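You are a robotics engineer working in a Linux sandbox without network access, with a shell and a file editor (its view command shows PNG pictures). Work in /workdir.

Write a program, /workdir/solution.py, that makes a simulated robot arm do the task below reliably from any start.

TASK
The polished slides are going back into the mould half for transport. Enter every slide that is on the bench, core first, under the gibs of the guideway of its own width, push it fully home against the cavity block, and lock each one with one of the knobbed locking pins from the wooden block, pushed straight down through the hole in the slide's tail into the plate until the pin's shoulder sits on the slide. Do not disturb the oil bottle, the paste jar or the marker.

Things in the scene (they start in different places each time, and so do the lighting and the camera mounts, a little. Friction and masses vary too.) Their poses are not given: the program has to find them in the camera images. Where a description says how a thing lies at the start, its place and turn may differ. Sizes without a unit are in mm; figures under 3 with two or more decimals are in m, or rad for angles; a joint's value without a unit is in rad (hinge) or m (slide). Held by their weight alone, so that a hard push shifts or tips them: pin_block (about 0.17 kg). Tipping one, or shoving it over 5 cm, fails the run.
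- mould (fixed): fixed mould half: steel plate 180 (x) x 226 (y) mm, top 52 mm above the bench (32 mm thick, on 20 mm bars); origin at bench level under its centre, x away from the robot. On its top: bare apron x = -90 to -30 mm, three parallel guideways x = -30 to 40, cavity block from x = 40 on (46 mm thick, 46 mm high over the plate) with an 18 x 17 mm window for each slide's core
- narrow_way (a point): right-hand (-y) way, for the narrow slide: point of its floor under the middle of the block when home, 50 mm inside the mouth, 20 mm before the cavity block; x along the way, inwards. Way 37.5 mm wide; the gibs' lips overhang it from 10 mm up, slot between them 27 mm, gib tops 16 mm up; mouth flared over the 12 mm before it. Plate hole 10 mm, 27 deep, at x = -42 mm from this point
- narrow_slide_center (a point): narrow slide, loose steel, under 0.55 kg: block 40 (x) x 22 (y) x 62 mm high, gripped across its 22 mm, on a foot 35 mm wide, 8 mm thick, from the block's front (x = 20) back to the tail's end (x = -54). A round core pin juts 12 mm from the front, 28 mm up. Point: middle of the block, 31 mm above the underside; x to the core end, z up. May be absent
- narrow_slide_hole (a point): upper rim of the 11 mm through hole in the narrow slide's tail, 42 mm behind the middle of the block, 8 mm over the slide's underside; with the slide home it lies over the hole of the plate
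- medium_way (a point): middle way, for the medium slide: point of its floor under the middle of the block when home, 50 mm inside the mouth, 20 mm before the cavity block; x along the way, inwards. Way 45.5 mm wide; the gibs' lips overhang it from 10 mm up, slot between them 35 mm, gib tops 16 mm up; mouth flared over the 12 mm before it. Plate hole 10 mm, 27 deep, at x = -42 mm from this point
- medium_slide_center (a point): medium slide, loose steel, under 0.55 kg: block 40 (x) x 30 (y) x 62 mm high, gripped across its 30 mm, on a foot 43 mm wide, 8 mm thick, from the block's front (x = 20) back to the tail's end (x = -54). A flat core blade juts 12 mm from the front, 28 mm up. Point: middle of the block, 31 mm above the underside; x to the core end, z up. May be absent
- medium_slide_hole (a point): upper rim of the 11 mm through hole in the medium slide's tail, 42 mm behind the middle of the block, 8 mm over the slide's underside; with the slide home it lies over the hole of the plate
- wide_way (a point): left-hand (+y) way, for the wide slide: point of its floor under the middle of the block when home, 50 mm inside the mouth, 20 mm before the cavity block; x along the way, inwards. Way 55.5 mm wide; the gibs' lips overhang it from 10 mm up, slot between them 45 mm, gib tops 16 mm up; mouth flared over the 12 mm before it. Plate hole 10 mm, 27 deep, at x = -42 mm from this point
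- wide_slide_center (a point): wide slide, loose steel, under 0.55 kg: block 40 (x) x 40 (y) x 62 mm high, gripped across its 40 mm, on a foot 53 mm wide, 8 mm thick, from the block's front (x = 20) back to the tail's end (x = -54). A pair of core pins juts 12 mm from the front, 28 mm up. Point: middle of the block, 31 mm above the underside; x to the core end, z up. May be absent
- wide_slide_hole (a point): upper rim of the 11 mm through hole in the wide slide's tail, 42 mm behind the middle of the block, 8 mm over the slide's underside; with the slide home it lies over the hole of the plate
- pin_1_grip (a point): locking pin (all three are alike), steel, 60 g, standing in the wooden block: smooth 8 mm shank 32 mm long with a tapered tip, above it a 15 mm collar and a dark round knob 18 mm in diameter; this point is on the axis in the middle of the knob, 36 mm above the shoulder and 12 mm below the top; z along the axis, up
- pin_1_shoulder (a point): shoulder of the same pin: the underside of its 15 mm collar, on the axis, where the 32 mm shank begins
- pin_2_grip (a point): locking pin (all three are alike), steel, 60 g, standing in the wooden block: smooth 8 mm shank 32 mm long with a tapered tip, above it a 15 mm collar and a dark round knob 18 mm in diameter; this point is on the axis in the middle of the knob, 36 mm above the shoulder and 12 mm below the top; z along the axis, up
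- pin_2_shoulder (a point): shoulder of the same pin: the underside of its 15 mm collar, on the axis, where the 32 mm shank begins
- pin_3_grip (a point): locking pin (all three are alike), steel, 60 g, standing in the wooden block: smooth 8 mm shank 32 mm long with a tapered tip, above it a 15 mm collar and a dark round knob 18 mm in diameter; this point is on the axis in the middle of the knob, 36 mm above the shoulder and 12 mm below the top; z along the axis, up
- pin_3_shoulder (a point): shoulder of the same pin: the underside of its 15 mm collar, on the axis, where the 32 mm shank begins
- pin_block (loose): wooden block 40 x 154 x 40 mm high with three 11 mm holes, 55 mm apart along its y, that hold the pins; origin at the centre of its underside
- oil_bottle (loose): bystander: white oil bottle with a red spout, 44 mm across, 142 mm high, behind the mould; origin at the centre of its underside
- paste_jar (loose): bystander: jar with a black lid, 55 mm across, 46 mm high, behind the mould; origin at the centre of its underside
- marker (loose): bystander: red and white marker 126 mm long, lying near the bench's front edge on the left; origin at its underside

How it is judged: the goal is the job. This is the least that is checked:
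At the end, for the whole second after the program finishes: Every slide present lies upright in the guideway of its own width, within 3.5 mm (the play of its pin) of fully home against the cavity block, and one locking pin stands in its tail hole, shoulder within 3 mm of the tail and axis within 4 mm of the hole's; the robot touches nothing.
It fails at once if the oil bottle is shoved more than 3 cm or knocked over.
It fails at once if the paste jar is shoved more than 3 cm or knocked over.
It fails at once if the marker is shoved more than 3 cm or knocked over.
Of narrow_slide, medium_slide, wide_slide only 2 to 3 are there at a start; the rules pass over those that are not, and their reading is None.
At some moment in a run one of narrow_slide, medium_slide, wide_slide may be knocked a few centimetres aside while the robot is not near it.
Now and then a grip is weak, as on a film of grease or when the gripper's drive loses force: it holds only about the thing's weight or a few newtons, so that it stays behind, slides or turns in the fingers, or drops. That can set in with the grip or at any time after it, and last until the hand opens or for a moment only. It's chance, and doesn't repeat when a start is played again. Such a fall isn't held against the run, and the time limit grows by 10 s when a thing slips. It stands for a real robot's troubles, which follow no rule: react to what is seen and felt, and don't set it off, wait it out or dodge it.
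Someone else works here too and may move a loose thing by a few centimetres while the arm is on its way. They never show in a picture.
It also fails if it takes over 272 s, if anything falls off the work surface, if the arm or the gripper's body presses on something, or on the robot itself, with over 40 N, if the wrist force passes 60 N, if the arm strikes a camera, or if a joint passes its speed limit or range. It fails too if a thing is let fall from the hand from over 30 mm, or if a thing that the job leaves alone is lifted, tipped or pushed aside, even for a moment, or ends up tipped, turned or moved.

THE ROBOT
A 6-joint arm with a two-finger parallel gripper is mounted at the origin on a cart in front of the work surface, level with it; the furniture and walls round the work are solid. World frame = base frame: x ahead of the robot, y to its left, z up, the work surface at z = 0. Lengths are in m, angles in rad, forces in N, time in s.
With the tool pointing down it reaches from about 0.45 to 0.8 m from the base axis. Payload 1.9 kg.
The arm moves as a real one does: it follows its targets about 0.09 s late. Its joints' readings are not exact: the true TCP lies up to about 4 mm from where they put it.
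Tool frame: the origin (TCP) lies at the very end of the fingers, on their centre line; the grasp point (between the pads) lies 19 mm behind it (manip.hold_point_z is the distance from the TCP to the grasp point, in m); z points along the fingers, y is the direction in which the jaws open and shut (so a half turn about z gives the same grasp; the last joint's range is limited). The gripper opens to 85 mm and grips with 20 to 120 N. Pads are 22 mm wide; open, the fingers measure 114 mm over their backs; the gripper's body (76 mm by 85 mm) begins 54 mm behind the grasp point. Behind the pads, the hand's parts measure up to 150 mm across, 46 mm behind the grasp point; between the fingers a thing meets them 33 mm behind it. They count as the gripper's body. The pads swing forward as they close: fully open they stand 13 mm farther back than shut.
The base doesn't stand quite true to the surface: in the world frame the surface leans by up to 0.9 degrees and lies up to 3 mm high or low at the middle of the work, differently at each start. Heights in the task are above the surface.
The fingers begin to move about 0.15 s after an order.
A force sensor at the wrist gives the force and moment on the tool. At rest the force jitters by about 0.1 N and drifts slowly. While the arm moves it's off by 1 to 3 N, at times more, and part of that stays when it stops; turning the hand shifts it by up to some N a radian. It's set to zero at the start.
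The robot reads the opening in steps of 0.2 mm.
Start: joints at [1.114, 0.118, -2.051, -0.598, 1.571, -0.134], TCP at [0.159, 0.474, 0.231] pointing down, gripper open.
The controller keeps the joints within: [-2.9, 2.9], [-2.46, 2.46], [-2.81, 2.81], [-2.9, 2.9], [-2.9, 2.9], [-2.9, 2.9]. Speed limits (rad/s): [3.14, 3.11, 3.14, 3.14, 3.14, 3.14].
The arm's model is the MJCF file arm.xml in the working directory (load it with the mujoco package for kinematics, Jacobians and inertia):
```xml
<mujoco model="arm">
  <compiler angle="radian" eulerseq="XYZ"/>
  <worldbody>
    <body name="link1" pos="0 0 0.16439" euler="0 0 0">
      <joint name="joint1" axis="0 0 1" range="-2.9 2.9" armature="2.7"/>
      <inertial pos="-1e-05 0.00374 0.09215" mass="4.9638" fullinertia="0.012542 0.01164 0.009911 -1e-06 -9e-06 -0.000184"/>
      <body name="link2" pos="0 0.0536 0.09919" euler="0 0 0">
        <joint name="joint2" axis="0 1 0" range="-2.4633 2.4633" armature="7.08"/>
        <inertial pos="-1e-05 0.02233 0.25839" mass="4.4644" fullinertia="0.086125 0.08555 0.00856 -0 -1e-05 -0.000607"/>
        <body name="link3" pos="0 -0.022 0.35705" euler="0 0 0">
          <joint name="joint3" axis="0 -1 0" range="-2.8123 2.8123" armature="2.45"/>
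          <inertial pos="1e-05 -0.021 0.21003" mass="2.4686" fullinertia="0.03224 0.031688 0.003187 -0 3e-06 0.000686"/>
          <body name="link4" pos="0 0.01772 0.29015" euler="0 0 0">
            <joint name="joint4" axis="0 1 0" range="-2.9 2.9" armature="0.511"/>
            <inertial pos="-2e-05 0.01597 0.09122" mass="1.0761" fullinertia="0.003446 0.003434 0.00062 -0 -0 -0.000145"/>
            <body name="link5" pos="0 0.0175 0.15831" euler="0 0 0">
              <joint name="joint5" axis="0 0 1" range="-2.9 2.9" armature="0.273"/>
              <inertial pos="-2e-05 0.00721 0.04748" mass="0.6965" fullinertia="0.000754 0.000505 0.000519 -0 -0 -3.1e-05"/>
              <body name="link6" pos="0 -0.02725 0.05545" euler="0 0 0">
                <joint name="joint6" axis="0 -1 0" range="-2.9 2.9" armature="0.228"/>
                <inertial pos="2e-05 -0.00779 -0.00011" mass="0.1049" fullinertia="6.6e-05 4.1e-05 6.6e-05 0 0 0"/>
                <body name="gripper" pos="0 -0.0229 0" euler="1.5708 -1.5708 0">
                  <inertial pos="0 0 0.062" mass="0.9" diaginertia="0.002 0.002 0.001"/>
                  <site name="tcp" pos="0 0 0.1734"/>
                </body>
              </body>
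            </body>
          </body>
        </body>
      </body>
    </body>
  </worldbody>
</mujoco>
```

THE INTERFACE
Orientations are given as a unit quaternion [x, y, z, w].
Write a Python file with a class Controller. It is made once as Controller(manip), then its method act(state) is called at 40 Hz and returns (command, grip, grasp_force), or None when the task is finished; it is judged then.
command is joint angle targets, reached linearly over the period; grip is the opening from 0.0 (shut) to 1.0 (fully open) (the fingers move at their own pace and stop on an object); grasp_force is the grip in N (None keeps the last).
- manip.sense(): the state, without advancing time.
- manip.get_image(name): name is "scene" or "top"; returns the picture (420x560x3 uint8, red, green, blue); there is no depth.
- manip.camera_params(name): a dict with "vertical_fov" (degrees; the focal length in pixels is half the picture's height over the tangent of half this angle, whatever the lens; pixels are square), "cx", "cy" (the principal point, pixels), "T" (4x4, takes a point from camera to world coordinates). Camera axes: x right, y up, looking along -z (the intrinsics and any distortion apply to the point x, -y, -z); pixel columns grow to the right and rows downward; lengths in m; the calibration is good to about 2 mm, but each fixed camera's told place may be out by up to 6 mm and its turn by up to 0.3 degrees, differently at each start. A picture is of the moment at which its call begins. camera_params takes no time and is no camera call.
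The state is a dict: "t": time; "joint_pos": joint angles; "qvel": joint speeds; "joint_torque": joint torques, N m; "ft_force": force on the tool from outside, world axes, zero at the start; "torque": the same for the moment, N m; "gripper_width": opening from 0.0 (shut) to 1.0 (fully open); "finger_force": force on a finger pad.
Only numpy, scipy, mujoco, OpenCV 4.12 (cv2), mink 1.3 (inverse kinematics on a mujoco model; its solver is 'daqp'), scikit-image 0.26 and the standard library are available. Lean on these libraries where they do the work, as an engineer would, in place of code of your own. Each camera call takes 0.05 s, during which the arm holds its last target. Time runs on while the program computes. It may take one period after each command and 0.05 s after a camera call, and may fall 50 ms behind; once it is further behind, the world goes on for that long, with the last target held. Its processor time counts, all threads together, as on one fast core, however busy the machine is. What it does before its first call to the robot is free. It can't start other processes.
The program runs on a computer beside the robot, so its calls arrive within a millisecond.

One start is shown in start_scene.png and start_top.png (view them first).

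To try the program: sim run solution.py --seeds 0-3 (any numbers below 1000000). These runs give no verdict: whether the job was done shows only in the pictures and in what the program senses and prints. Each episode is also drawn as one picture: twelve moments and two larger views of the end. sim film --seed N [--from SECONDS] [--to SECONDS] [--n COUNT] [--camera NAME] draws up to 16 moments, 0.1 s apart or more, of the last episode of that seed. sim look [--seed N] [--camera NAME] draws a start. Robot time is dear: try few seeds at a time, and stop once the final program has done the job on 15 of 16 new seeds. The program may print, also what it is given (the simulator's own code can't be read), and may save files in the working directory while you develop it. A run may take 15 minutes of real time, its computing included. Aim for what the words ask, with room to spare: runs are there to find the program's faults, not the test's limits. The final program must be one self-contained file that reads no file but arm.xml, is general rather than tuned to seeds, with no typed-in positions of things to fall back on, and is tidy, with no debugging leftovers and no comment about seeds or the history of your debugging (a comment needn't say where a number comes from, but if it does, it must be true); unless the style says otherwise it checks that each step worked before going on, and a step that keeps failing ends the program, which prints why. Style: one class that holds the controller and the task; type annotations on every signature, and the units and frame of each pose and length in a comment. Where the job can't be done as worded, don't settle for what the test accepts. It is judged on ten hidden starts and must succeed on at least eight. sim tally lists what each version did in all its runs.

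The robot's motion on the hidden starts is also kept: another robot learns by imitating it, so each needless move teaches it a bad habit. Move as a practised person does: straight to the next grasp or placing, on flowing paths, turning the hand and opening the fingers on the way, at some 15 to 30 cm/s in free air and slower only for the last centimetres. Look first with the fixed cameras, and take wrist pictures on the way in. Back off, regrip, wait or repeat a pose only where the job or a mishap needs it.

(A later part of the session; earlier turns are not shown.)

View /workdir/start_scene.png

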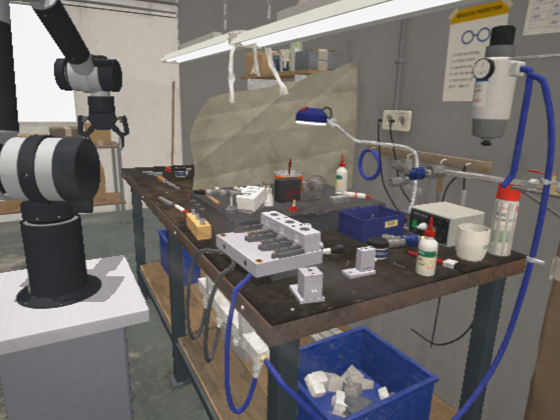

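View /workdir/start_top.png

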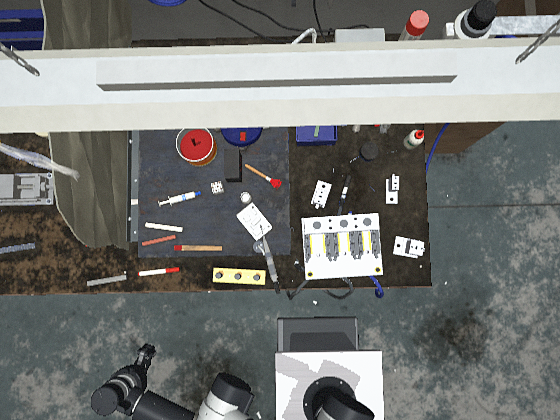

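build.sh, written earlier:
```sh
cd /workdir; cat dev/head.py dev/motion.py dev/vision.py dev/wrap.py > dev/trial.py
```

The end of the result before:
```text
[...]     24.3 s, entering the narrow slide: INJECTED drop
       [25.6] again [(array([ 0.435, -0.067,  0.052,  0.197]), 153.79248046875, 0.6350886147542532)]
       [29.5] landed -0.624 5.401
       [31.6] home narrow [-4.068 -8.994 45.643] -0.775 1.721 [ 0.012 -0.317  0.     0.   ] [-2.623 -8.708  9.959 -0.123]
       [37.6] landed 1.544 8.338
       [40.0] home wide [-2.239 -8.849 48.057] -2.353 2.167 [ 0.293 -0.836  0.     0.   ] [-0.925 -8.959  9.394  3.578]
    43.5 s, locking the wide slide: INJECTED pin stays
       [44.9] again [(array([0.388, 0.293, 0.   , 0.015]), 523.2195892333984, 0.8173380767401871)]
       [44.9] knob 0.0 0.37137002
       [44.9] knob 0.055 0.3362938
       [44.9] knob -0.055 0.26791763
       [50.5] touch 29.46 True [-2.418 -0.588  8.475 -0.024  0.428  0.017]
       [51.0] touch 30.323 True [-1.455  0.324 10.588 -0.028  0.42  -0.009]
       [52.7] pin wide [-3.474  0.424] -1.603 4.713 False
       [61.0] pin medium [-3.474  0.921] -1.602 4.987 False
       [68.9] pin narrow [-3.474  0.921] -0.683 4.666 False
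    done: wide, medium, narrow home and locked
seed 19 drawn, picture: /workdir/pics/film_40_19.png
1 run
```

```bash
cd /tmp; cat > e6.py <<'E'
from ed import F
v=F('vision.py')
v.r('''        radius, yaws = (0.03, (-0.1, 0, 0.1)) if name == "block" else (0.075, np.arange(-3, 4) / 5)
''','''        radius, yaws, least = 0.075, np.arange(-3, 4) / 5, 0.6      # m, rad, share explained
        if name == "block":
            radius, yaws, least = 0.03, np.arange(-1, 2) / 10, 0.5
''')
v.r('''        pose, _, share = self._match(self._view(name, picture, usable), shape, near, radius,
                                     near[3] + np.array(yaws))''','''        view = self._view(name, picture, usable)
        pose, _, share = self._match(view, shape, near, radius, near[3] + yaws)''')
v.r("if share < 0.6 or usable","if share < least or usable")
v.w()
E
python e6.py; cd /workdir; cat > dev/final.sh <<'E'
cd /workdir; cat dev/head.py dev/motion.py dev/vision.py | grep -v 'self.dbg(' | sed -e :a -e '/^\n*$/{$d;N;ba' -e '}' > solution.py
E
sh dev/final.sh; wc solution.py; awk 'length>100{print FILENAME":"NR": "length": "$0}' solution.py; python -m pyflakes solution.py; python - <<'E'
import re,ast
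s=open('/workdir/solution.py').read()
t=ast.parse(s)
names={n.id for st in t.body if isinstance(st,ast.Assign) for n in ast.walk(st.targets[0]) if isinstance(n,ast.Name)}
names|={f.name for f in ast.walk(t) if isinstance(f,ast.FunctionDef)}
names|=set(re.findall(r'self\.(\w+)',s))
print([n for n in names if len(re.findall(r'\b'+n+r'\b',s))<2])
for f in ast.walk(t):
    if isinstance(f,ast.FunctionDef):
        if f.returns is None or any(a.annotation is None and a.arg!='self' for a in f.args.args): print('ann',f.name)
        if not ast.get_docstring(f): print('doc',f.name)
        st={n.id for n in ast.walk(f) if isinstance(n,ast.Name) and isinstance(n.ctx,ast.Store)}|{a.arg for a in f.args.args}
        ld={n.id for n in ast.walk(f) if isinstance(n,ast.Name) and isinstance(n.ctx,ast.Load)}
        if st-ld-{'_','self'}: print(f.name,st-ld)
E
```

```text
 1210  8325 69224 solution.py
solution.py:229: 105:         grasps += [(self._hold(slide, SLIDE_GRIP * (0, 0, 1), turn), WIDTH[name]) for turn in (0, np.pi)]
solution.py:356: 101:             speed = min(speed * np.clip(1.4 - np.hypot(*force[:2]) / 9, 0.15, 1), self.speed + 0.008)
solution.py:363: 102:         return point + np.r_[self.offset[:2], self.offset[2:] @ (point[:2] - self.poses["mould"][:2])]
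solution.py:403: 103:         path = yield from self._lift(seat + (SHANK + max(margin, 0.005)) * UP, SHANK + PIN_GRIP, SHANK)
solution.py:677: 101:                            (pose, (-0.054, 0.02, -half - 0.007, half + 0.007), 0.0, pose[2] + 0.012)]
solution.py:700: 102:         bend = np.linalg.norm(np.gradient(np.gradient(points * metric, s, axis=0), s, axis=0), axis=1)
solution.py:733: 103:             if tick <= 4 and np.linalg.norm(self.wrenches[-1][:3]) < np.linalg.norm(self.tare[:3]) + 6:
solution.py:799: 101:         slots = [1e3 * (WAY_Y[n] + side * (WIDTH[n] + 0.005) / 2) for n in WAY_Y for side in (-1, 1)]
solution.py:869: 101:         normals = edges[..., ::-1] * (1, -1) / (BLUR * np.linalg.norm(edges, axis=-1, keepdims=True))
solution.py:914: 102:             cost = [np.clip(np.maximum(lo - crop[0], crop[0] - hi) / 0.15, 0, 1) for lo, hi in ranges]
solution.py:1031: 104:             cv2.line(mask, *ends, 0, round(2 * radius * focal / (to_world[2, 3] - max(a[2], b[2])) + 4))
solution.py:1057: 110:                 ("block", self._view("block", picture, everywhere), self._loose_shape("block"), (350, 1100))):
solution.py:1104: 104:         _, before, _, usable = self._view(name, self.pictures[name][0], usable & self.pictures[name][1])
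solution.py:1138: 104:         """Shoulder (m, seen frame) of the next pin in the block; it may stand off its hole's centre."""
['__init__', 'act']
doc __init__
doc act
doc _mould_shape
```

```bash
cd /tmp; cat > e7.py <<'E'
from ed import F
m=F('motion.py'); v=F('vision.py')
m.r('''        grasps += [(self._hold(slide, SLIDE_GRIP * (0, 0, 1), turn), WIDTH[name]) for turn in (0, np.pi)]
''','''        grasps += [(self._hold(slide, SLIDE_GRIP * (0, 0, 1), turn), WIDTH[name])
                   for turn in (0, np.pi)]
''')
m.r('''            speed = min(speed * np.clip(1.4 - np.hypot(*force[:2]) / 9, 0.15, 1), self.speed + 0.008)
''','''            speed *= np.clip(1.4 - np.hypot(*force[:2]) / 9, 0.15, 1)
            speed = min(speed, self.speed + 0.008)
''')
m.r('''        return point + np.r_[self.offset[:2], self.offset[2:] @ (point[:2] - self.poses["mould"][:2])]
''','''        rise = self.offset[2:] @ (point[:2] - self.poses["mould"][:2])
        return point + np.r_[self.offset[:2], rise]
''')
m.r('''        path = yield from self._lift(seat + (SHANK + max(margin, 0.005)) * UP, SHANK + PIN_GRIP, SHANK)
''','''        above = seat + (SHANK + max(margin, 0.005)) * UP
        path = yield from self._lift(above, SHANK + PIN_GRIP, SHANK)
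''')
m.r('''                half = WIDTH[name] / 2
''','''                half, foot = WIDTH[name] / 2, WIDTH[name] / 2 + 0.007
''')
m.r("(-0.054, 0.02, -half - 0.007, half + 0.007)","(-0.054, 0.02, -foot, foot)")
m.r('''        bend = np.linalg.norm(np.gradient(np.gradient(points * metric, s, axis=0), s, axis=0), axis=1)
''','''        tangent = np.gradient(points * metric, s, axis=0)
        bend = np.linalg.norm(np.gradient(tangent, s, axis=0), axis=1)
''')
m.r('''            if tick <= 4 and np.linalg.norm(self.wrenches[-1][:3]) < np.linalg.norm(self.tare[:3]) + 6:
''','''            free = np.linalg.norm(self.wrenches[-1][:3]) < np.linalg.norm(self.tare[:3]) + 6
            if tick <= 4 and free:      # the sensor is zeroed while the arm's pace settles
''')
m.r('''    def act(self, state: dict[str, Any]) -> Command | None:
''','''    def act(self, state: dict[str, Any]) -> Command | None:
        """The command for the next period; None when the task has ended."""
''')
v.r('''        slots = [1e3 * (WAY_Y[n] + side * (WIDTH[n] + 0.005) / 2) for n in WAY_Y for side in (-1, 1)]
''','''        slots = [1e3 * (y + side * (WIDTH[name] + 0.005) / 2)
                 for name, y in WAY_Y.items() for side in (-1, 1)]
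''')
v.r('''    def _mould_shape(self) -> Shape:
''','''    def _mould_shape(self) -> Shape:
        """The mould half with its ways empty."""
''')
v.r('''        normals = edges[..., ::-1] * (1, -1) / (BLUR * np.linalg.norm(edges, axis=-1, keepdims=True))
''','''        normals = edges[..., ::-1] * (1, -1) / (BLUR * np.linalg.norm(edges, axis=-1)[..., None])
''')
v.r("cost = [np.clip(np.maximum(lo - crop[0], crop[0] - hi) / 0.15, 0, 1) for lo, hi in ranges]",
    "cost = [(np.maximum(lo - crop[0], crop[0] - hi) / 0.15).clip(0, 1) for lo, hi in ranges]")
v.r('''            cv2.line(mask, *ends, 0, round(2 * radius * focal / (to_world[2, 3] - max(a[2], b[2])) + 4))
''','''            distance = to_world[2, 3] - max(a[2], b[2])
            cv2.line(mask, *ends, 0, round(2 * radius * focal / distance + 4))
''')
v.r('''        for name, view, shape, areas in (
''','''        wood = self._view("block", picture, everywhere)
        for name, view, shape, areas in (
''')
v.r('''("block", self._view("block", picture, everywhere), self._loose''','''("block", wood, self._loose''')
v.r('''        _, before, _, usable = self._view(name, self.pictures[name][0], usable & self.pictures[name][1])
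''','''        earlier, was_usable = self.pictures[name]
        _, before, _, usable = self._view(name, earlier, usable & was_usable)
''')
v.r("Shoulder (m, seen frame) of the next pin in the block; it may stand off its hole's centre.","Shoulder (m, seen frame) of the next pin in the block, which may stand off centre.")
m.w(); v.w()
E
python e7.py; cd /workdir; sh dev/final.sh; sh dev/build.sh; awk 'length>100' solution.py; sim run solution.py --seeds 100-103
```

```text
seed 100: ran (40.61 s, 0.46 s of it while the program computed)
  peaks (forces smoothed over 0.04 s; joint_speed as a share of its limit): {'wrist_N': 23.48, 'joint_speed': 0.45}; upsets: ['wide_slide knocked at 13.1 s']
  printed:
    done: wide, narrow home and locked
seed 101: ran (56.58 s, 0.6 s of it while the program computed)
  peaks (forces smoothed over 0.04 s; joint_speed as a share of its limit): {'wrist_N': 24.33, 'joint_speed': 0.62}; upsets: ['narrow_slide knocked at 29.5 s']
  printed:
    5.3 s: the grip is weak, taking it afresh
    the narrow slide is not home
    30.5 s, locking the wide slide: a slide has been shifted
    done: wide, narrow home and locked
seed 102: stopped at 17.01 s: the arm or the gripper's body pressed on something with over 40 N (gripper body on air_splitter_c3) (17.01 s, 0.7 s of it while the program computed)
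  peaks (forces smoothed over 0.04 s; joint_speed as a share of its limit): {'wrist_N': 45.93, 'joint_speed': 0.51}; upsets: ['narrow_slide was moved 26 mm at 2.9 s', 'medium_slide knocked at 10.5 s']
seed 103: ran (17.52 s, 0.92 s of it while the program computed)
  peaks (forces smoothed over 0.04 s; joint_speed as a share of its limit): {'wrist_N': 31.66, 'joint_speed': 0.47}; upsets: ['narrow_slide was moved 18 mm at 4.0 s']
  printed:
    10.6 s, entering the medium slide: the fingers closed to 33 mm, not 30
    14.9 s, entering the medium slide: the fingers landed on something
    15.2 s, entering the medium slide: it is boxed in
    15.3 s, entering the medium slide: it is boxed in
    15.4 s, entering the medium slide: it is boxed in
    stopped: entering the medium slide failed 5 times
seed 100 drawn, picture: /workdir/pics/film_44_100.png
seed 101 drawn, picture: /workdir/pics/film_44_101.png
seed 102 drawn, picture: /workdir/pics/film_44_102.png
seed 103 drawn, picture: /workdir/pics/film_44_103.png
4 run
```

View /workdir/pics/film_44_102.png

View /workdir/pics/film_44_103.png

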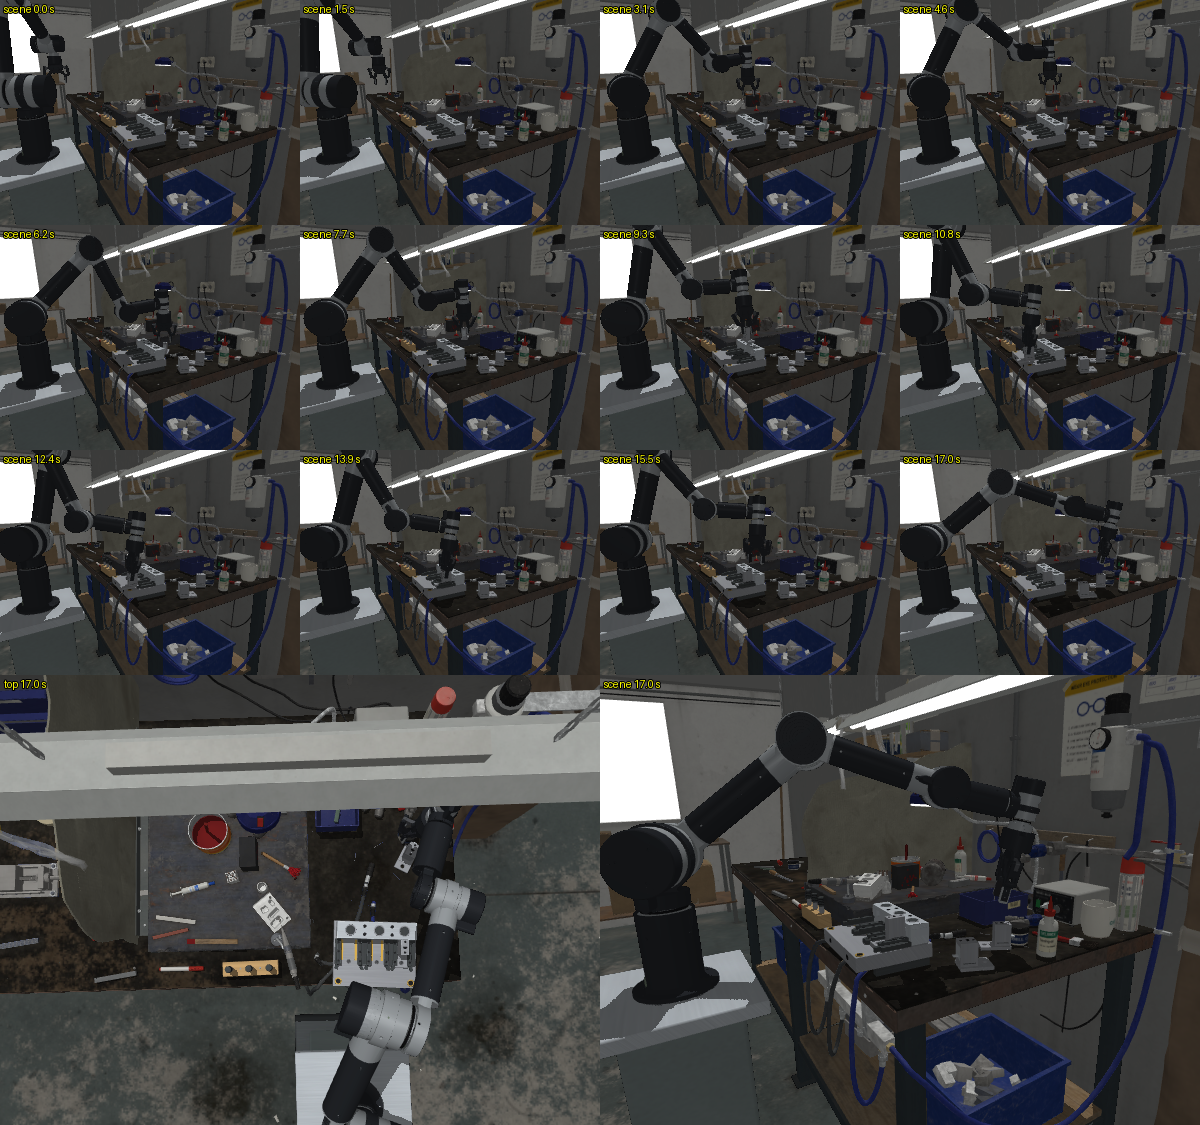

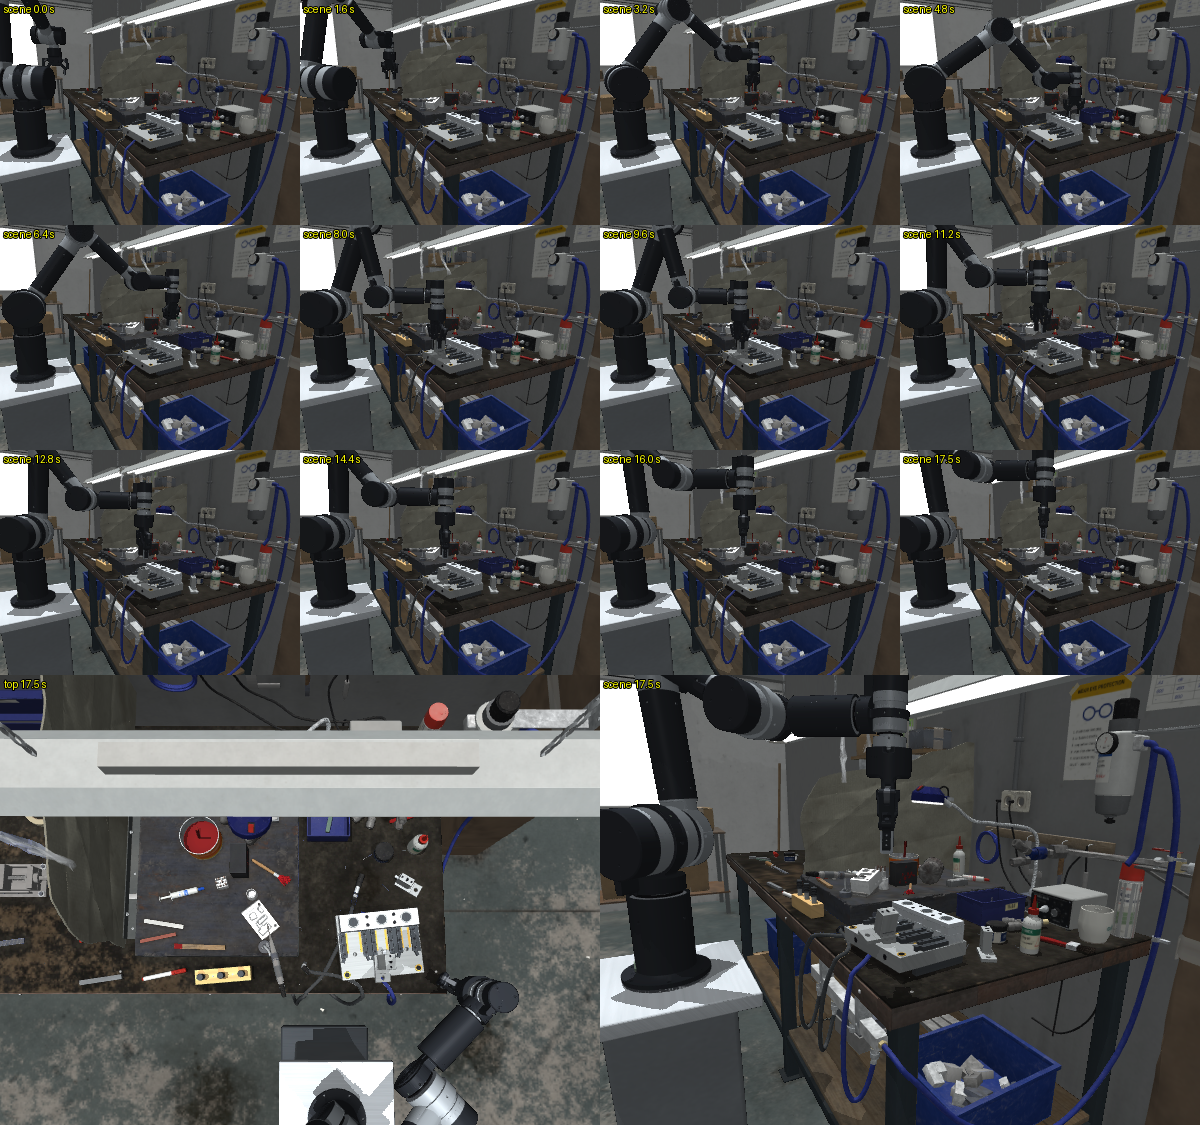

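```bash
cd /workdir; sim run dev/trial.py --seeds 102-103
```

```text
seed 102: stopped at 17.02 s: the arm or the gripper's body pressed on something with over 40 N (gripper body on air_splitter_c3) (17.02 s, 0.71 s of it while the program computed)
  peaks (forces smoothed over 0.04 s; joint_speed as a share of its limit): {'wrist_N': 46.68, 'joint_speed': 0.51}; upsets: ['narrow_slide was moved 26 mm at 3.0 s', 'medium_slide knocked at 10.5 s']
  printed:
    log 424505
       [0.0] [('wide', 339, 0.89), ('medium', 271, 0.79), ('narrow', 216, 0.88), ('medium', 82, 0.74)]
       [3.4] look narrow 208 104 27
       [3.7] follow narrow [-23.612   8.491   0.      0.966] 0.666 0.131
       [4.8] again [(array([0.629, 0.008, 0.   , 3.975]), 234.70282363891602, 0.8540761372624041)]
       [11.3] landed -2.173 8.162
       [14.6] home narrow [-12.654  -4.596  44.151] 7.437 7.083 [1.671 0.686 0.    0.   ] [-4.59  -4.082  4.953  2.512]
       [14.6] look medium 447 213 126
       [14.6] follow medium [ 30.326  28.228   0.    319.17 ] 0.766 1.0
       [17.0] bump [-68.886  28.788  55.256   6.05    5.185   4.899] [ 0.703 -0.184  0.132 -0.548  0.239]
seed 103: ran (17.5 s, 0.9 s of it while the program computed)
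  peaks (forces smoothed over 0.04 s; joint_speed as a share of its limit): {'wrist_N': 31.66, 'joint_speed': 0.47}; upsets: ['narrow_slide was moved 18 mm at 4.0 s']
  printed:
    log 394937
       [0.0] [('medium', 277, 0.85), ('narrow', 220, 0.85)]
       [8.2] landed 5.714 8.502
       [8.9] stall 0.082 [-22.658  -1.262  22.914   0.109   4.276   0.25 ] -1.0
       [9.5] stall 0.082 [-15.4     0.352  13.416   0.365   2.929   0.264] -1.0
    10.6 s, entering the medium slide: the fingers closed to 33 mm, not 30
       [12.0] again [(array([ 0.425, -0.121,  0.052,  6.116]), 145.92962646484375, 0.45466579252296146)]
       [13.5] bump [-3.046 -2.263 16.675 -0.927  0.544 -0.047] [ 0.423 -0.121  0.125 -0.168 -0.001]
       [14.9] again [(array([ 0.424, -0.12 ,  0.052,  6.115]), 131.72918701171875, 0.43758157303040246)]
       [14.9] phantom -1.0 [ 0.414 -0.179  0.105] [-0.001  0.001  0.    -0.001]
    14.9 s, entering the medium slide: the fingers landed on something
    15.2 s, entering the medium slide: it is boxed in
    15.3 s, entering the medium slide: it is boxed in
    15.4 s, entering the medium slide: it is boxed in
    stopped: entering the medium slide failed 5 times
seed 102 drawn, picture: /workdir/pics/film_46_102.png
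seed 103 drawn, picture: /workdir/pics/film_46_103.png
2 run
```

```bash
cd /workdir; python dev/show.py 394937 7.6 10.9 2; python dev/show.py 394937 13 13.7 3; python - <<'E'
import sys; sys.path.insert(0,'dev')
from common import *
np.set_printoptions(precision=4,suppress=True)
d=readlog('394937'); p=d['cams'][0]['top']
ims=[]
for t,n,im,st,po in d['pic']:
    print(t,n,po)
    if n=='top' and (t<.1 or t>11): ims.append(rect(im,p,.06,.33,.60,-.26,.02,.0005))
cv2.imwrite('pics/a.png',np.hstack(ims[:1]+ims[1:2]+ims[-1:])[...,::-1])
E
sim film --seed 103 --from 7.5 --to 14 --n 12
```

```bash
cd /workdir; python dev/show.py 424505 16.2 17.1 3; python - <<'E'
import sys; sys.path.insert(0,'dev')
from common import *
np.set_printoptions(precision=4,suppress=True)
d=readlog('424505'); p=d['cams'][0]['top']
for t,n,im,st,po in d['pic']:
    print(t,n,po)
    if n=='scene': cv2.imwrite('pics/b.png',cv2.resize((255*(im[80:300,300:560,::-1]/255.)**.7).astype(np.uint8),None,fx=4,fy=4,interpolation=cv2.INTER_CUBIC))
E
```

```text
7.62 enter/set_on_apron/run  405.1 -118.7  146.1  0.08 | -5.1 -1.4 -21.6 |  -2.0  -1.2  -1.5 | -0.03  0.17 -0.01 | w 29.6 ff 22.0
7.67 enter/set_on_apron/run  402.2 -119.3  138.1  0.09 | -2.1 -0.8 -20.3 |  -1.1  -1.2  -1.3 | -0.04  0.14 -0.01 | w 29.6 ff 22.0
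7.72 enter/set_on_apron/run  400.6 -119.4  129.2  0.10 | -0.6 -0.7 -16.5 |  -0.7  -0.7  -3.9 | -0.01  0.09 -0.01 | w 29.6 ff 22.0
7.77 enter/set_on_apron/run  399.9 -119.2  120.9  0.10 |  0.1 -0.9 -11.8 |   0.4  -0.9  -2.9 | -0.02  0.06 -0.01 | w 29.6 ff 22.0
7.82 enter/set_on_apron/run  399.6 -119.1  114.4  0.10 |  0.4 -1.1 -7.1 |  -0.4  -0.5  -2.6 | -0.02  0.06 -0.01 | w 29.6 ff 22.0
7.87 enter/set_on_apron/lower  399.5 -119.0  110.0  0.10 |  0.6 -1.1 -3.8 |  -0.1  -0.4  -3.0 | -0.03  0.04 -0.01 | w 29.6 ff 22.0
7.92 enter/set_on_apron/lower  399.5 -119.0  107.5  0.10 |  0.5 -1.1 -2.1 |  -0.6  -0.4  -2.9 | -0.01  0.05 -0.02 | w 29.6 ff 22.0
7.97 enter/set_on_apron/lower  399.8 -119.2  106.6  0.10 |  0.2 -1.0 -1.9 |   0.2  -0.7  -3.0 | -0.05  0.03 -0.01 | w 29.6 ff 22.0
8.02 enter/set_on_apron/lower  400.3 -119.4  106.4  0.10 | -0.3 -0.7 -2.5 |  -0.1  -0.8  -2.6 | -0.03  0.03 -0.02 | w 29.6 ff 22.0
8.07 enter/set_on_apron/lower  400.7 -119.6  106.2  0.10 | -0.7 -0.5 -3.1 |  -0.3  -0.6  -2.3 | -0.02  0.03 -0.00 | w 29.6 ff 22.0
8.12 enter/set_on_apron/lower  400.8 -119.8  105.6  0.10 | -0.8 -0.3 -3.2 |  -0.3  -0.9  -2.5 | -0.03  0.04 -0.02 | w 29.6 ff 22.0
8.17 enter/set_on_apron/lower  400.7 -119.9  104.7  0.10 | -0.7 -0.2 -3.1 |  -0.3  -0.4  -2.6 | -0.02  0.03 -0.01 | w 29.6 ff 22.0
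8.22 enter/set_on_apron/lower  400.7 -120.0  103.8  0.10 | -0.6 -0.1  0.2 |  -2.3  -0.2   7.1 |  0.23  0.15  0.03 | w 29.6 ff 23.4
8.27 enter/push_home/push  401.1 -120.4  103.7  0.10 | -0.1  0.4  0.5 |  -1.6  -0.3  10.0 |  0.31 -0.08  0.03 | w 29.6 ff 23.9
8.32 enter/push_home/push  401.0 -120.4  103.9  0.10 |  1.0  0.4  0.3 |   0.9  -1.1   3.5 | -0.01 -0.40 -0.05 | w 29.6 ff 22.8
8.37 enter/push_home/push  400.7 -120.2  103.8  0.10 |  2.3  0.4  0.4 |   0.5  -1.0   5.5 |  0.05 -0.48 -0.06 | w 29.6 ff 23.0
8.42 enter/push_home/push  401.0 -120.4  103.8  0.10 |  3.0  0.7  0.5 |  -2.6  -0.3   8.1 |  0.27  0.16  0.03 | w 29.6 ff 23.5
8.47 enter/push_home/push  401.7 -120.7  103.9  0.10 |  3.3  1.1  0.5 |  -1.8  -0.2   5.6 |  0.21  0.10  0.03 | w 29.6 ff 23.1
8.52 enter/push_home/push  402.4 -121.0  104.0  0.10 |  3.6  1.5  0.4 |  -1.1   0.0   2.7 |  0.14  0.08  0.01 | w 29.6 ff 22.7
8.57 enter/push_home/push  403.2 -121.2  104.1  0.10 |  3.8  1.8  0.3 |  -1.3  -0.5   0.8 |  0.04  0.09  0.00 | w 29.6 ff 22.5
8.62 enter/push_home/push  404.2 -121.1  104.2  0.10 |  3.7  1.8  0.2 |  -0.8  -0.5  -2.8 | -0.02  0.08 -0.03 | w 29.6 ff 22.0
8.67 enter/push_home/push  405.4 -120.9  104.5  0.10 |  3.6  1.7 -0.1 |  -0.2  -0.3  -3.4 |  0.00  0.05 -0.01 | w 29.6 ff 22.0
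8.72 enter/push_home/push  406.8 -120.6  104.7  0.10 |  3.2  1.5 -0.3 |  -0.7  -0.3  -2.5 | -0.02  0.04 -0.02 | w 29.6 ff 22.0
8.77 enter/push_home/push  408.1 -120.3  104.8  0.10 |  2.9  1.3 -0.4 |  -0.2  -0.1  -2.7 | -0.01  0.04 -0.01 | w 29.6 ff 22.0
8.82 enter/push_home/push  409.3 -119.9  104.7  0.10 |  2.6  1.0 -0.4 |  -0.2   0.3  -3.1 |  0.01  0.04 -0.00 | w 29.6 ff 22.0
8.87 enter/push_home/push  410.5 -119.6  104.6  0.10 |  2.5  0.8 -0.3 |  -0.1  -0.2  -3.1 | -0.00  0.03 -0.01 | w 29.6 ff 22.0
8.92 enter/push_home  411.1 -119.5  104.4  0.10 | -0.4 -0.0  0.0 | -22.9  -1.7  19.8 |  0.09  4.32  0.23 | w 29.6 ff 25.0
8.97 enter/push_home/move/run  411.4 -119.7  104.4  0.10 | -1.3 -1.1 -0.0 | -23.9   1.5  22.0 |  0.84  4.46  0.32 | w 29.6 ff 26.5
9.02 enter/push_home/move/run  411.4 -119.7  104.4  0.10 | -1.9 -2.4 -0.0 | -23.8   1.4  22.4 |  0.82  4.44  0.32 | w 29.6 ff 26.5
9.07 enter/push_home/move/run  411.2 -119.9  104.3  0.10 | -2.2 -3.5  0.1 | -14.9   3.9  16.9 |  1.21  2.74  0.27 | w 29.6 ff 26.1
9.12 enter/push_home/move/run  411.0 -120.6  104.2  0.10 | -2.4 -3.6  0.1 |  -4.1   1.6   6.4 |  0.55  0.56  0.08 | w 29.6 ff 24.0
9.17 enter/push_home/move/run  410.8 -121.4  104.3  0.10 | -2.5 -3.4  0.1 |   0.1   0.8   2.0 |  0.25 -0.20  0.01 | w 29.6 ff 23.2
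9.22 enter/push_home/push  410.5 -122.3  104.3  0.11 | -1.3 -2.4  0.1 |   0.3   0.4   1.9 |  0.22 -0.18 -0.01 | w 29.6 ff 23.1
9.27 enter/push_home/push  410.3 -123.0  104.2  0.11 | -0.0 -1.6  0.1 |  -0.0   0.3   1.7 |  0.21 -0.15  0.00 | w 29.6 ff 23.1
9.32 enter/push_home/push  410.2 -123.3  104.2  0.11 |  1.0 -1.3  0.1 |  -0.1   0.4   1.7 |  0.21 -0.15  0.00 | w 29.6 ff 23.1
9.37 enter/push_home/push  410.2 -123.3  104.3  0.11 |  2.0 -1.2  0.1 |  -0.8   0.4   1.7 |  0.17 -0.01  0.00 | w 29.6 ff 23.1
9.42 enter/push_home/push  410.7 -123.5  104.4  0.11 |  2.5 -0.9 -0.1 |  -0.8  -0.0  -3.6 |  0.00  0.08 -0.01 | w 29.6 ff 22.3
9.47 enter/push_home/push  411.5 -123.9  104.5  0.11 |  2.7 -0.4 -0.2 |  -3.6  -0.3  -1.9 | -0.01  0.79  0.04 | w 29.6 ff 22.4
9.52 enter/push_home/move/run  411.9 -124.2  104.3  0.10 | -0.9 -0.5  0.1 | -27.8   0.9  25.1 |  0.90  5.22  0.51 | w 29.6 ff 27.8
9.57 enter/push_home/move/run  412.0 -124.3  104.3  0.10 | -1.6 -1.7  0.1 | -24.0   2.9  20.7 |  1.18  4.55  0.48 | w 29.6 ff 27.8
9.62 enter/push_home/move/run  411.6 -124.7  104.1  0.10 | -1.8 -2.6  0.2 | -11.7   3.5  14.4 |  1.18  1.95  0.27 | w 29.6 ff 26.8
9.67 enter/push_home/move/run  411.4 -125.5  104.1  0.10 | -2.1 -2.9  0.3 |  -1.3   1.3   6.0 |  0.50 -0.02  0.04 | w 29.6 ff 24.5
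9.72 enter/push_home/move/run  411.1 -126.6  104.2  0.10 | -2.1 -2.4  0.2 |  -0.1   0.7   2.1 |  0.21 -0.17  0.00 | w 29.6 ff 23.6
9.77 push_home/regrip/release  410.8 -127.8  104.2  0.10 | -1.9 -1.5  0.2 |  -0.0  -0.2   1.2 |  0.14 -0.13 -0.01 | w 29.6 ff 23.4
9.82 push_home/regrip/release  410.3 -128.7  104.2  0.10 | -1.5 -0.7  0.2 |  -0.3  -0.3   1.5 |  0.16 -0.15 -0.02 | w 29.6 ff 23.4
9.87 push_home/regrip/release  409.9 -129.1  104.1  0.10 | -1.1 -0.2  0.3 |   0.2  -0.2   1.9 |  0.18 -0.23 -0.02 | w 29.6 ff 23.5
9.92 push_home/regrip/release  409.7 -129.2  104.0  0.10 | -0.8 -0.1  0.3 |   0.4  -0.2   2.2 |  0.17 -0.29 -0.04 | w 29.6 ff 23.6
9.97 push_home/regrip/release  409.3 -129.2  103.8  0.10 | -0.4 -0.2  0.6 |  -0.5  -0.8  -0.3 | -0.10  0.04 -0.03 | w 35.5 ff 0.3
10.02 r/push_home/regrip/grasp  408.9 -129.1  103.6  0.10 | -0.1 -0.3  0.8 |  -0.2  -0.3  -0.2 | -0.03  0.01 -0.02 | w 42.8 ff 0.0
10.07 r/push_home/regrip/grasp  408.8 -129.0  103.5  0.10 |  0.1 -0.3  0.9 |  -0.0  -0.6  -0.3 | -0.04 -0.01 -0.01 | w 46.0 ff 0.1
10.12 r/push_home/regrip/grasp  408.7 -129.0  103.5  0.10 |  0.2 -0.3  0.9 |  -0.2  -0.4  -0.2 | -0.05 -0.00 -0.02 | w 46.0 ff 0.1
10.17 r/push_home/regrip/grasp  408.6 -129.0  103.4  0.10 |  0.2 -0.3  1.0 |  -0.2  -0.6  -0.1 | -0.05 -0.01 -0.01 | w 46.0 ff 0.1
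10.22 r/push_home/regrip/grasp  408.8 -129.2  103.7  0.10 |  0.1 -0.2  0.7 |  -1.2  -1.5   0.8 | -0.24  0.09 -0.03 | w 40.2 ff 0.5
10.27 r/push_home/regrip/grasp  408.9 -129.3  104.0  0.10 | -0.1 -0.0  0.3 |  -3.9   0.7  10.0 |  0.18  0.73  0.08 | w 33.1 ff 22.7
10.32 r/push_home/regrip/grasp  408.9 -129.4  104.2  0.10 | -0.1  0.0  0.2 |  -2.1  -0.6   1.7 | -0.05  0.40  0.03 | w 33.1 ff 20.9
10.37 ome/regrip/grasp/release  408.9 -129.3  104.3  0.10 | -0.0 -0.0  0.1 |  -1.4  -0.7   1.2 | -0.12  0.25  0.01 | w 33.1 ff 20.5
10.42 ome/regrip/grasp/release  408.9 -129.3  104.3  0.10 | -0.0 -0.0  0.1 |  -1.3  -0.7   0.7 | -0.12  0.22  0.01 | w 33.1 ff 20.4
10.47 ome/regrip/grasp/release  408.9 -129.3  104.3  0.10 | -0.0 -0.0  0.1 |  -1.3  -0.7   0.6 | -0.12  0.22  0.01 | w 33.1 ff 20.4
10.52 ome/regrip/grasp/release  408.9 -129.3  104.3  0.10 | -0.0 -0.0  0.1 |  -0.3  -0.1   0.0 |  0.00 -0.00 -0.01 | w 35.5 ff 0.0
10.57 put_back  408.9 -129.3  104.3  0.10 | -0.0 -0.0  0.1 |  -0.4   0.1  -0.3 |  0.01  0.02 -0.01 | w 42.6 ff 0.0
10.62 put_back  408.9 -129.3  104.3  0.10 | -0.1 -0.0  0.0 |  -0.4  -0.3  -0.2 | -0.04  0.01 -0.02 | w 49.9 ff 0.1
10.67 /find_again/make_way/run  408.9 -129.3  104.3  0.10 | -0.0 -0.0  0.8 |  -0.5  -0.1  -0.3 | -0.00  0.03 -0.01 | w 51.0 ff 0.0
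10.72 /find_again/make_way/run  408.9 -129.3  104.4  0.10 | -0.1 -0.0  2.5 |  -0.5  -0.1  -0.8 |  0.00  0.03 -0.01 | w 51.2 ff 0.0
10.77 /find_again/make_way/run  409.2 -129.5  105.4  0.10 | -0.3  0.1  5.8 |  -0.2  -0.4  -0.1 | -0.03  0.01 -0.02 | w 51.2 ff 0.0
10.82 /find_again/make_way/run  408.5 -129.2  106.6  0.10 |  0.3 -0.2 11.1 |  -0.5  -0.5  -0.8 | -0.03  0.00 -0.03 | w 51.2 ff 0.0
10.87 /find_again/make_way/run  406.9 -128.4  108.9  0.10 |  1.9 -1.0 17.6 |  -0.4  -0.5  -1.3 | -0.03 -0.00 -0.00 | w 51.2 ff 0.1
13.02 enter/approach/run  419.5 -130.4  163.0 -0.17 |  1.9  7.8 -10.8 |  -0.1   0.3  -0.9 |  0.02  0.01  0.00 | w 59.9 ff 0.0
13.09 enter/approach/run  422.0 -126.0  157.3 -0.17 |  0.2  5.4 -13.4 |  -0.1  -0.4   0.8 | -0.00  0.01 -0.03 | w 59.9 ff 0.0
13.17 enter/approach/run  423.5 -122.9  149.1 -0.17 | -1.2  2.7 -10.3 |  -0.2   0.7   0.1 |  0.01  0.01 -0.02 | w 59.9 ff 0.0
13.24 enter/approach/run  423.0 -121.6  141.0 -0.17 | -0.7  1.3 -6.3 |  -0.5  -0.1  -1.0 |  0.00  0.03 -0.02 | w 59.9 ff 0.0
13.32 enter/approach/run  422.9 -121.5  136.1 -0.17 | -0.6  1.2 -5.5 |   0.3  -0.4  -0.2 | -0.01  0.01 -0.02 | w 59.9 ff 0.0
13.39 enter/approach/run  423.3 -121.6  132.8 -0.17 | -1.0  1.4 -6.3 |  -0.5  -0.1  -0.0 | -0.02  0.02 -0.02 | w 59.9 ff 0.0
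13.47 enter/approach/run  423.1 -121.6  128.9 -0.17 | -0.8  1.3 -6.6 |  -0.5  -0.2  -0.1 | -0.01  0.02 -0.01 | w 59.9 ff 0.0
13.54 enter/approach/run  423.0 -121.4  124.8 -0.17 |  0.0  0.0  1.0 |  -3.0  -2.3  16.7 | -0.93  0.54 -0.05 | w 59.9 ff 9.1
13.62 /find_again/make_way/run  424.0 -122.9  124.2 -0.17 | -1.0  1.5  4.2 |  -1.5  -3.2  19.8 | -1.22  0.45 -0.02 | w 60.1 ff 10.1
13.69 /find_again/make_way/run  422.5 -122.1  125.3 -0.17 |  0.4  0.6 10.7 |   1.0  -0.5   1.6 | -0.02 -0.11  0.01 | w 59.9 ff 0.9
0.0 top {}
0.0 scene {}
3.7167 top {'mould': array([ 0.4749, -0.1064,  0.    ,  0.102 ]), 'block': array([0.3888, 0.3264, 0.    , 0.0863]), 'medium': array([0.7099, 0.0317, 0.    , 4.7023]), 'narrow': array([ 0.6543, -0.1672,  0.    ,  1.0374])}
11.9667 top {'mould': array([ 0.4749, -0.1064,  0.    ,  0.102 ]), 'block': array([0.3888, 0.3264, 0.    , 0.0863]), 'medium': array([ 0.416 , -0.1185,  0.052 ,  0.102 ]), 'narrow': array([ 0.6543, -0.1672,  0.    ,  1.0374])}
12.9167 top {'mould': array([ 0.4749, -0.1064,  0.    ,  0.102 ]), 'block': array([0.3888, 0.3264, 0.    , 0.0863]), 'medium': array([ 0.4252, -0.1207,  0.052 ,  6.1162]), 'narrow': array([ 0.6543, -0.1672,  0.    ,  1.0374])}
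14.8667 top {'mould': array([ 0.4749, -0.1064,  0.    ,  0.102 ]), 'block': array([0.3888, 0.3264, 0.    , 0.0863]), 'medium': array([ 0.4252, -0.1207,  0.052 ,  6.1162]), 'narrow': array([ 0.6543, -0.1672,  0.    ,  1.0374])}
picture: /workdir/pics/part_3_103.png
```

```text
16.21 enter/approach/run  583.9 -167.8  155.9 -1.67 | 16.3 -6.1 -0.9 |  -0.4  -0.3   0.0 | -0.04  0.01 -0.00 | w 59.9 ff 0.0
16.28 enter/approach/run  595.7 -169.5  156.0 -1.56 | 16.4 -5.9 -1.0 |  -0.5   0.6  -0.1 | -0.06  0.01 -0.01 | w 59.9 ff 0.0
16.36 enter/approach/run  607.3 -171.8  156.0 -1.44 | 16.6 -5.0 -1.0 |  -0.2   0.3   0.7 | -0.06 -0.01  0.01 | w 59.9 ff 0.0
16.43 enter/approach/run  618.8 -174.7  156.1 -1.33 | 17.0 -3.5 -1.1 |   0.5  -0.0   0.0 | -0.07 -0.00  0.01 | w 59.9 ff 0.0
16.51 enter/approach/run  630.3 -177.4  156.2 -1.22 | 17.3 -2.1 -1.6 |   0.0  -0.4  -0.1 | -0.10 -0.02 -0.00 | w 59.9 ff 0.0
16.58 enter/approach/run  642.2 -179.2  156.1 -1.11 | 17.4 -1.5 -2.9 |   0.2   0.9   0.4 | -0.11 -0.04 -0.00 | w 59.9 ff 0.0
16.66 enter/approach/run  654.4 -180.2  155.6 -0.99 | 17.1 -1.7 -4.8 |   0.7   0.4   0.1 | -0.10 -0.05 -0.01 | w 59.9 ff 0.0
16.73 enter/approach/run  666.6 -181.0  154.0 -0.88 | 16.5 -2.0 -7.4 |   0.1   1.0   0.1 | -0.10 -0.08  0.01 | w 59.9 ff 0.0
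16.81 enter/approach/run  678.4 -182.4  150.8 -0.77 | 14.4 -1.5 -10.6 |   0.6  -0.7  -0.2 | -0.10 -0.10  0.01 | w 59.9 ff 0.0
16.88 enter/approach/run  689.5 -183.4  145.6 -0.67 | 10.3 -1.0 -14.4 |   1.0   0.2   0.5 | -0.11 -0.14 -0.00 | w 59.9 ff 0.0
16.96 enter/approach/run  698.4 -184.1  137.8 -0.59 |  4.9 -0.6 -17.8 |   1.2  -0.3  -0.6 | -0.09 -0.18 -0.01 | w 59.9 ff 0.0
0.0 top {}
0.0 scene {}
3.4333 top {'mould': array([ 0.4241, -0.0654,  0.    , -0.054 ]), 'block': array([0.395 , 0.2796, 0.    , 0.0153]), 'wide': array([ 0.5656, -0.2321,  0.    ,  2.7722]), 'narrow': array([0.6529, 0.0003, 0.    , 3.976 ]), 'medium': array([ 0.6805, -0.2104,  0.    ,  5.4459])}
3.6583 top {'mould': array([ 0.4241, -0.0654,  0.    , -0.054 ]), 'block': array([0.395 , 0.2796, 0.    , 0.0153]), 'wide': array([ 0.5656, -0.2321,  0.    ,  2.7722]), 'narrow': array([0.6529, 0.0003, 0.    , 3.976 ]), 'medium': array([ 0.6805, -0.2104,  0.    ,  5.4459])}
4.7833 top {'mould': array([ 0.4241, -0.0654,  0.    , -0.054 ]), 'block': array([0.395 , 0.2796, 0.    , 0.0153]), 'wide': array([ 0.5656, -0.2321,  0.    ,  2.7722]), 'narrow': array([0.6529, 0.0003, 0.    , 3.976 ]), 'medium': array([ 0.6805, -0.2104,  0.    ,  5.4459])}
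5.4333 top {'mould': array([ 0.4241, -0.0654,  0.    , -0.054 ]), 'block': array([0.395 , 0.2796, 0.    , 0.0153]), 'wide': array([ 0.5656, -0.2321,  0.    ,  2.7722]), 'narrow': array([0.6287, 0.0084, 0.    , 3.9753]), 'medium': array([ 0.6805, -0.2104,  0.    ,  5.4459])}
14.6083 top {'mould': array([ 0.4241, -0.0654,  0.    , -0.054 ]), 'block': array([0.395 , 0.2796, 0.    , 0.0153]), 'wide': array([ 0.5656, -0.2321,  0.    ,  2.7722]), 'narrow': array([ 0.4401, -0.1399,  0.052 , -0.054 ]), 'medium': array([ 0.6805, -0.2104,  0.    ,  5.4459])}
```

View /workdir/pics/a.png

View /workdir/pics/b.png

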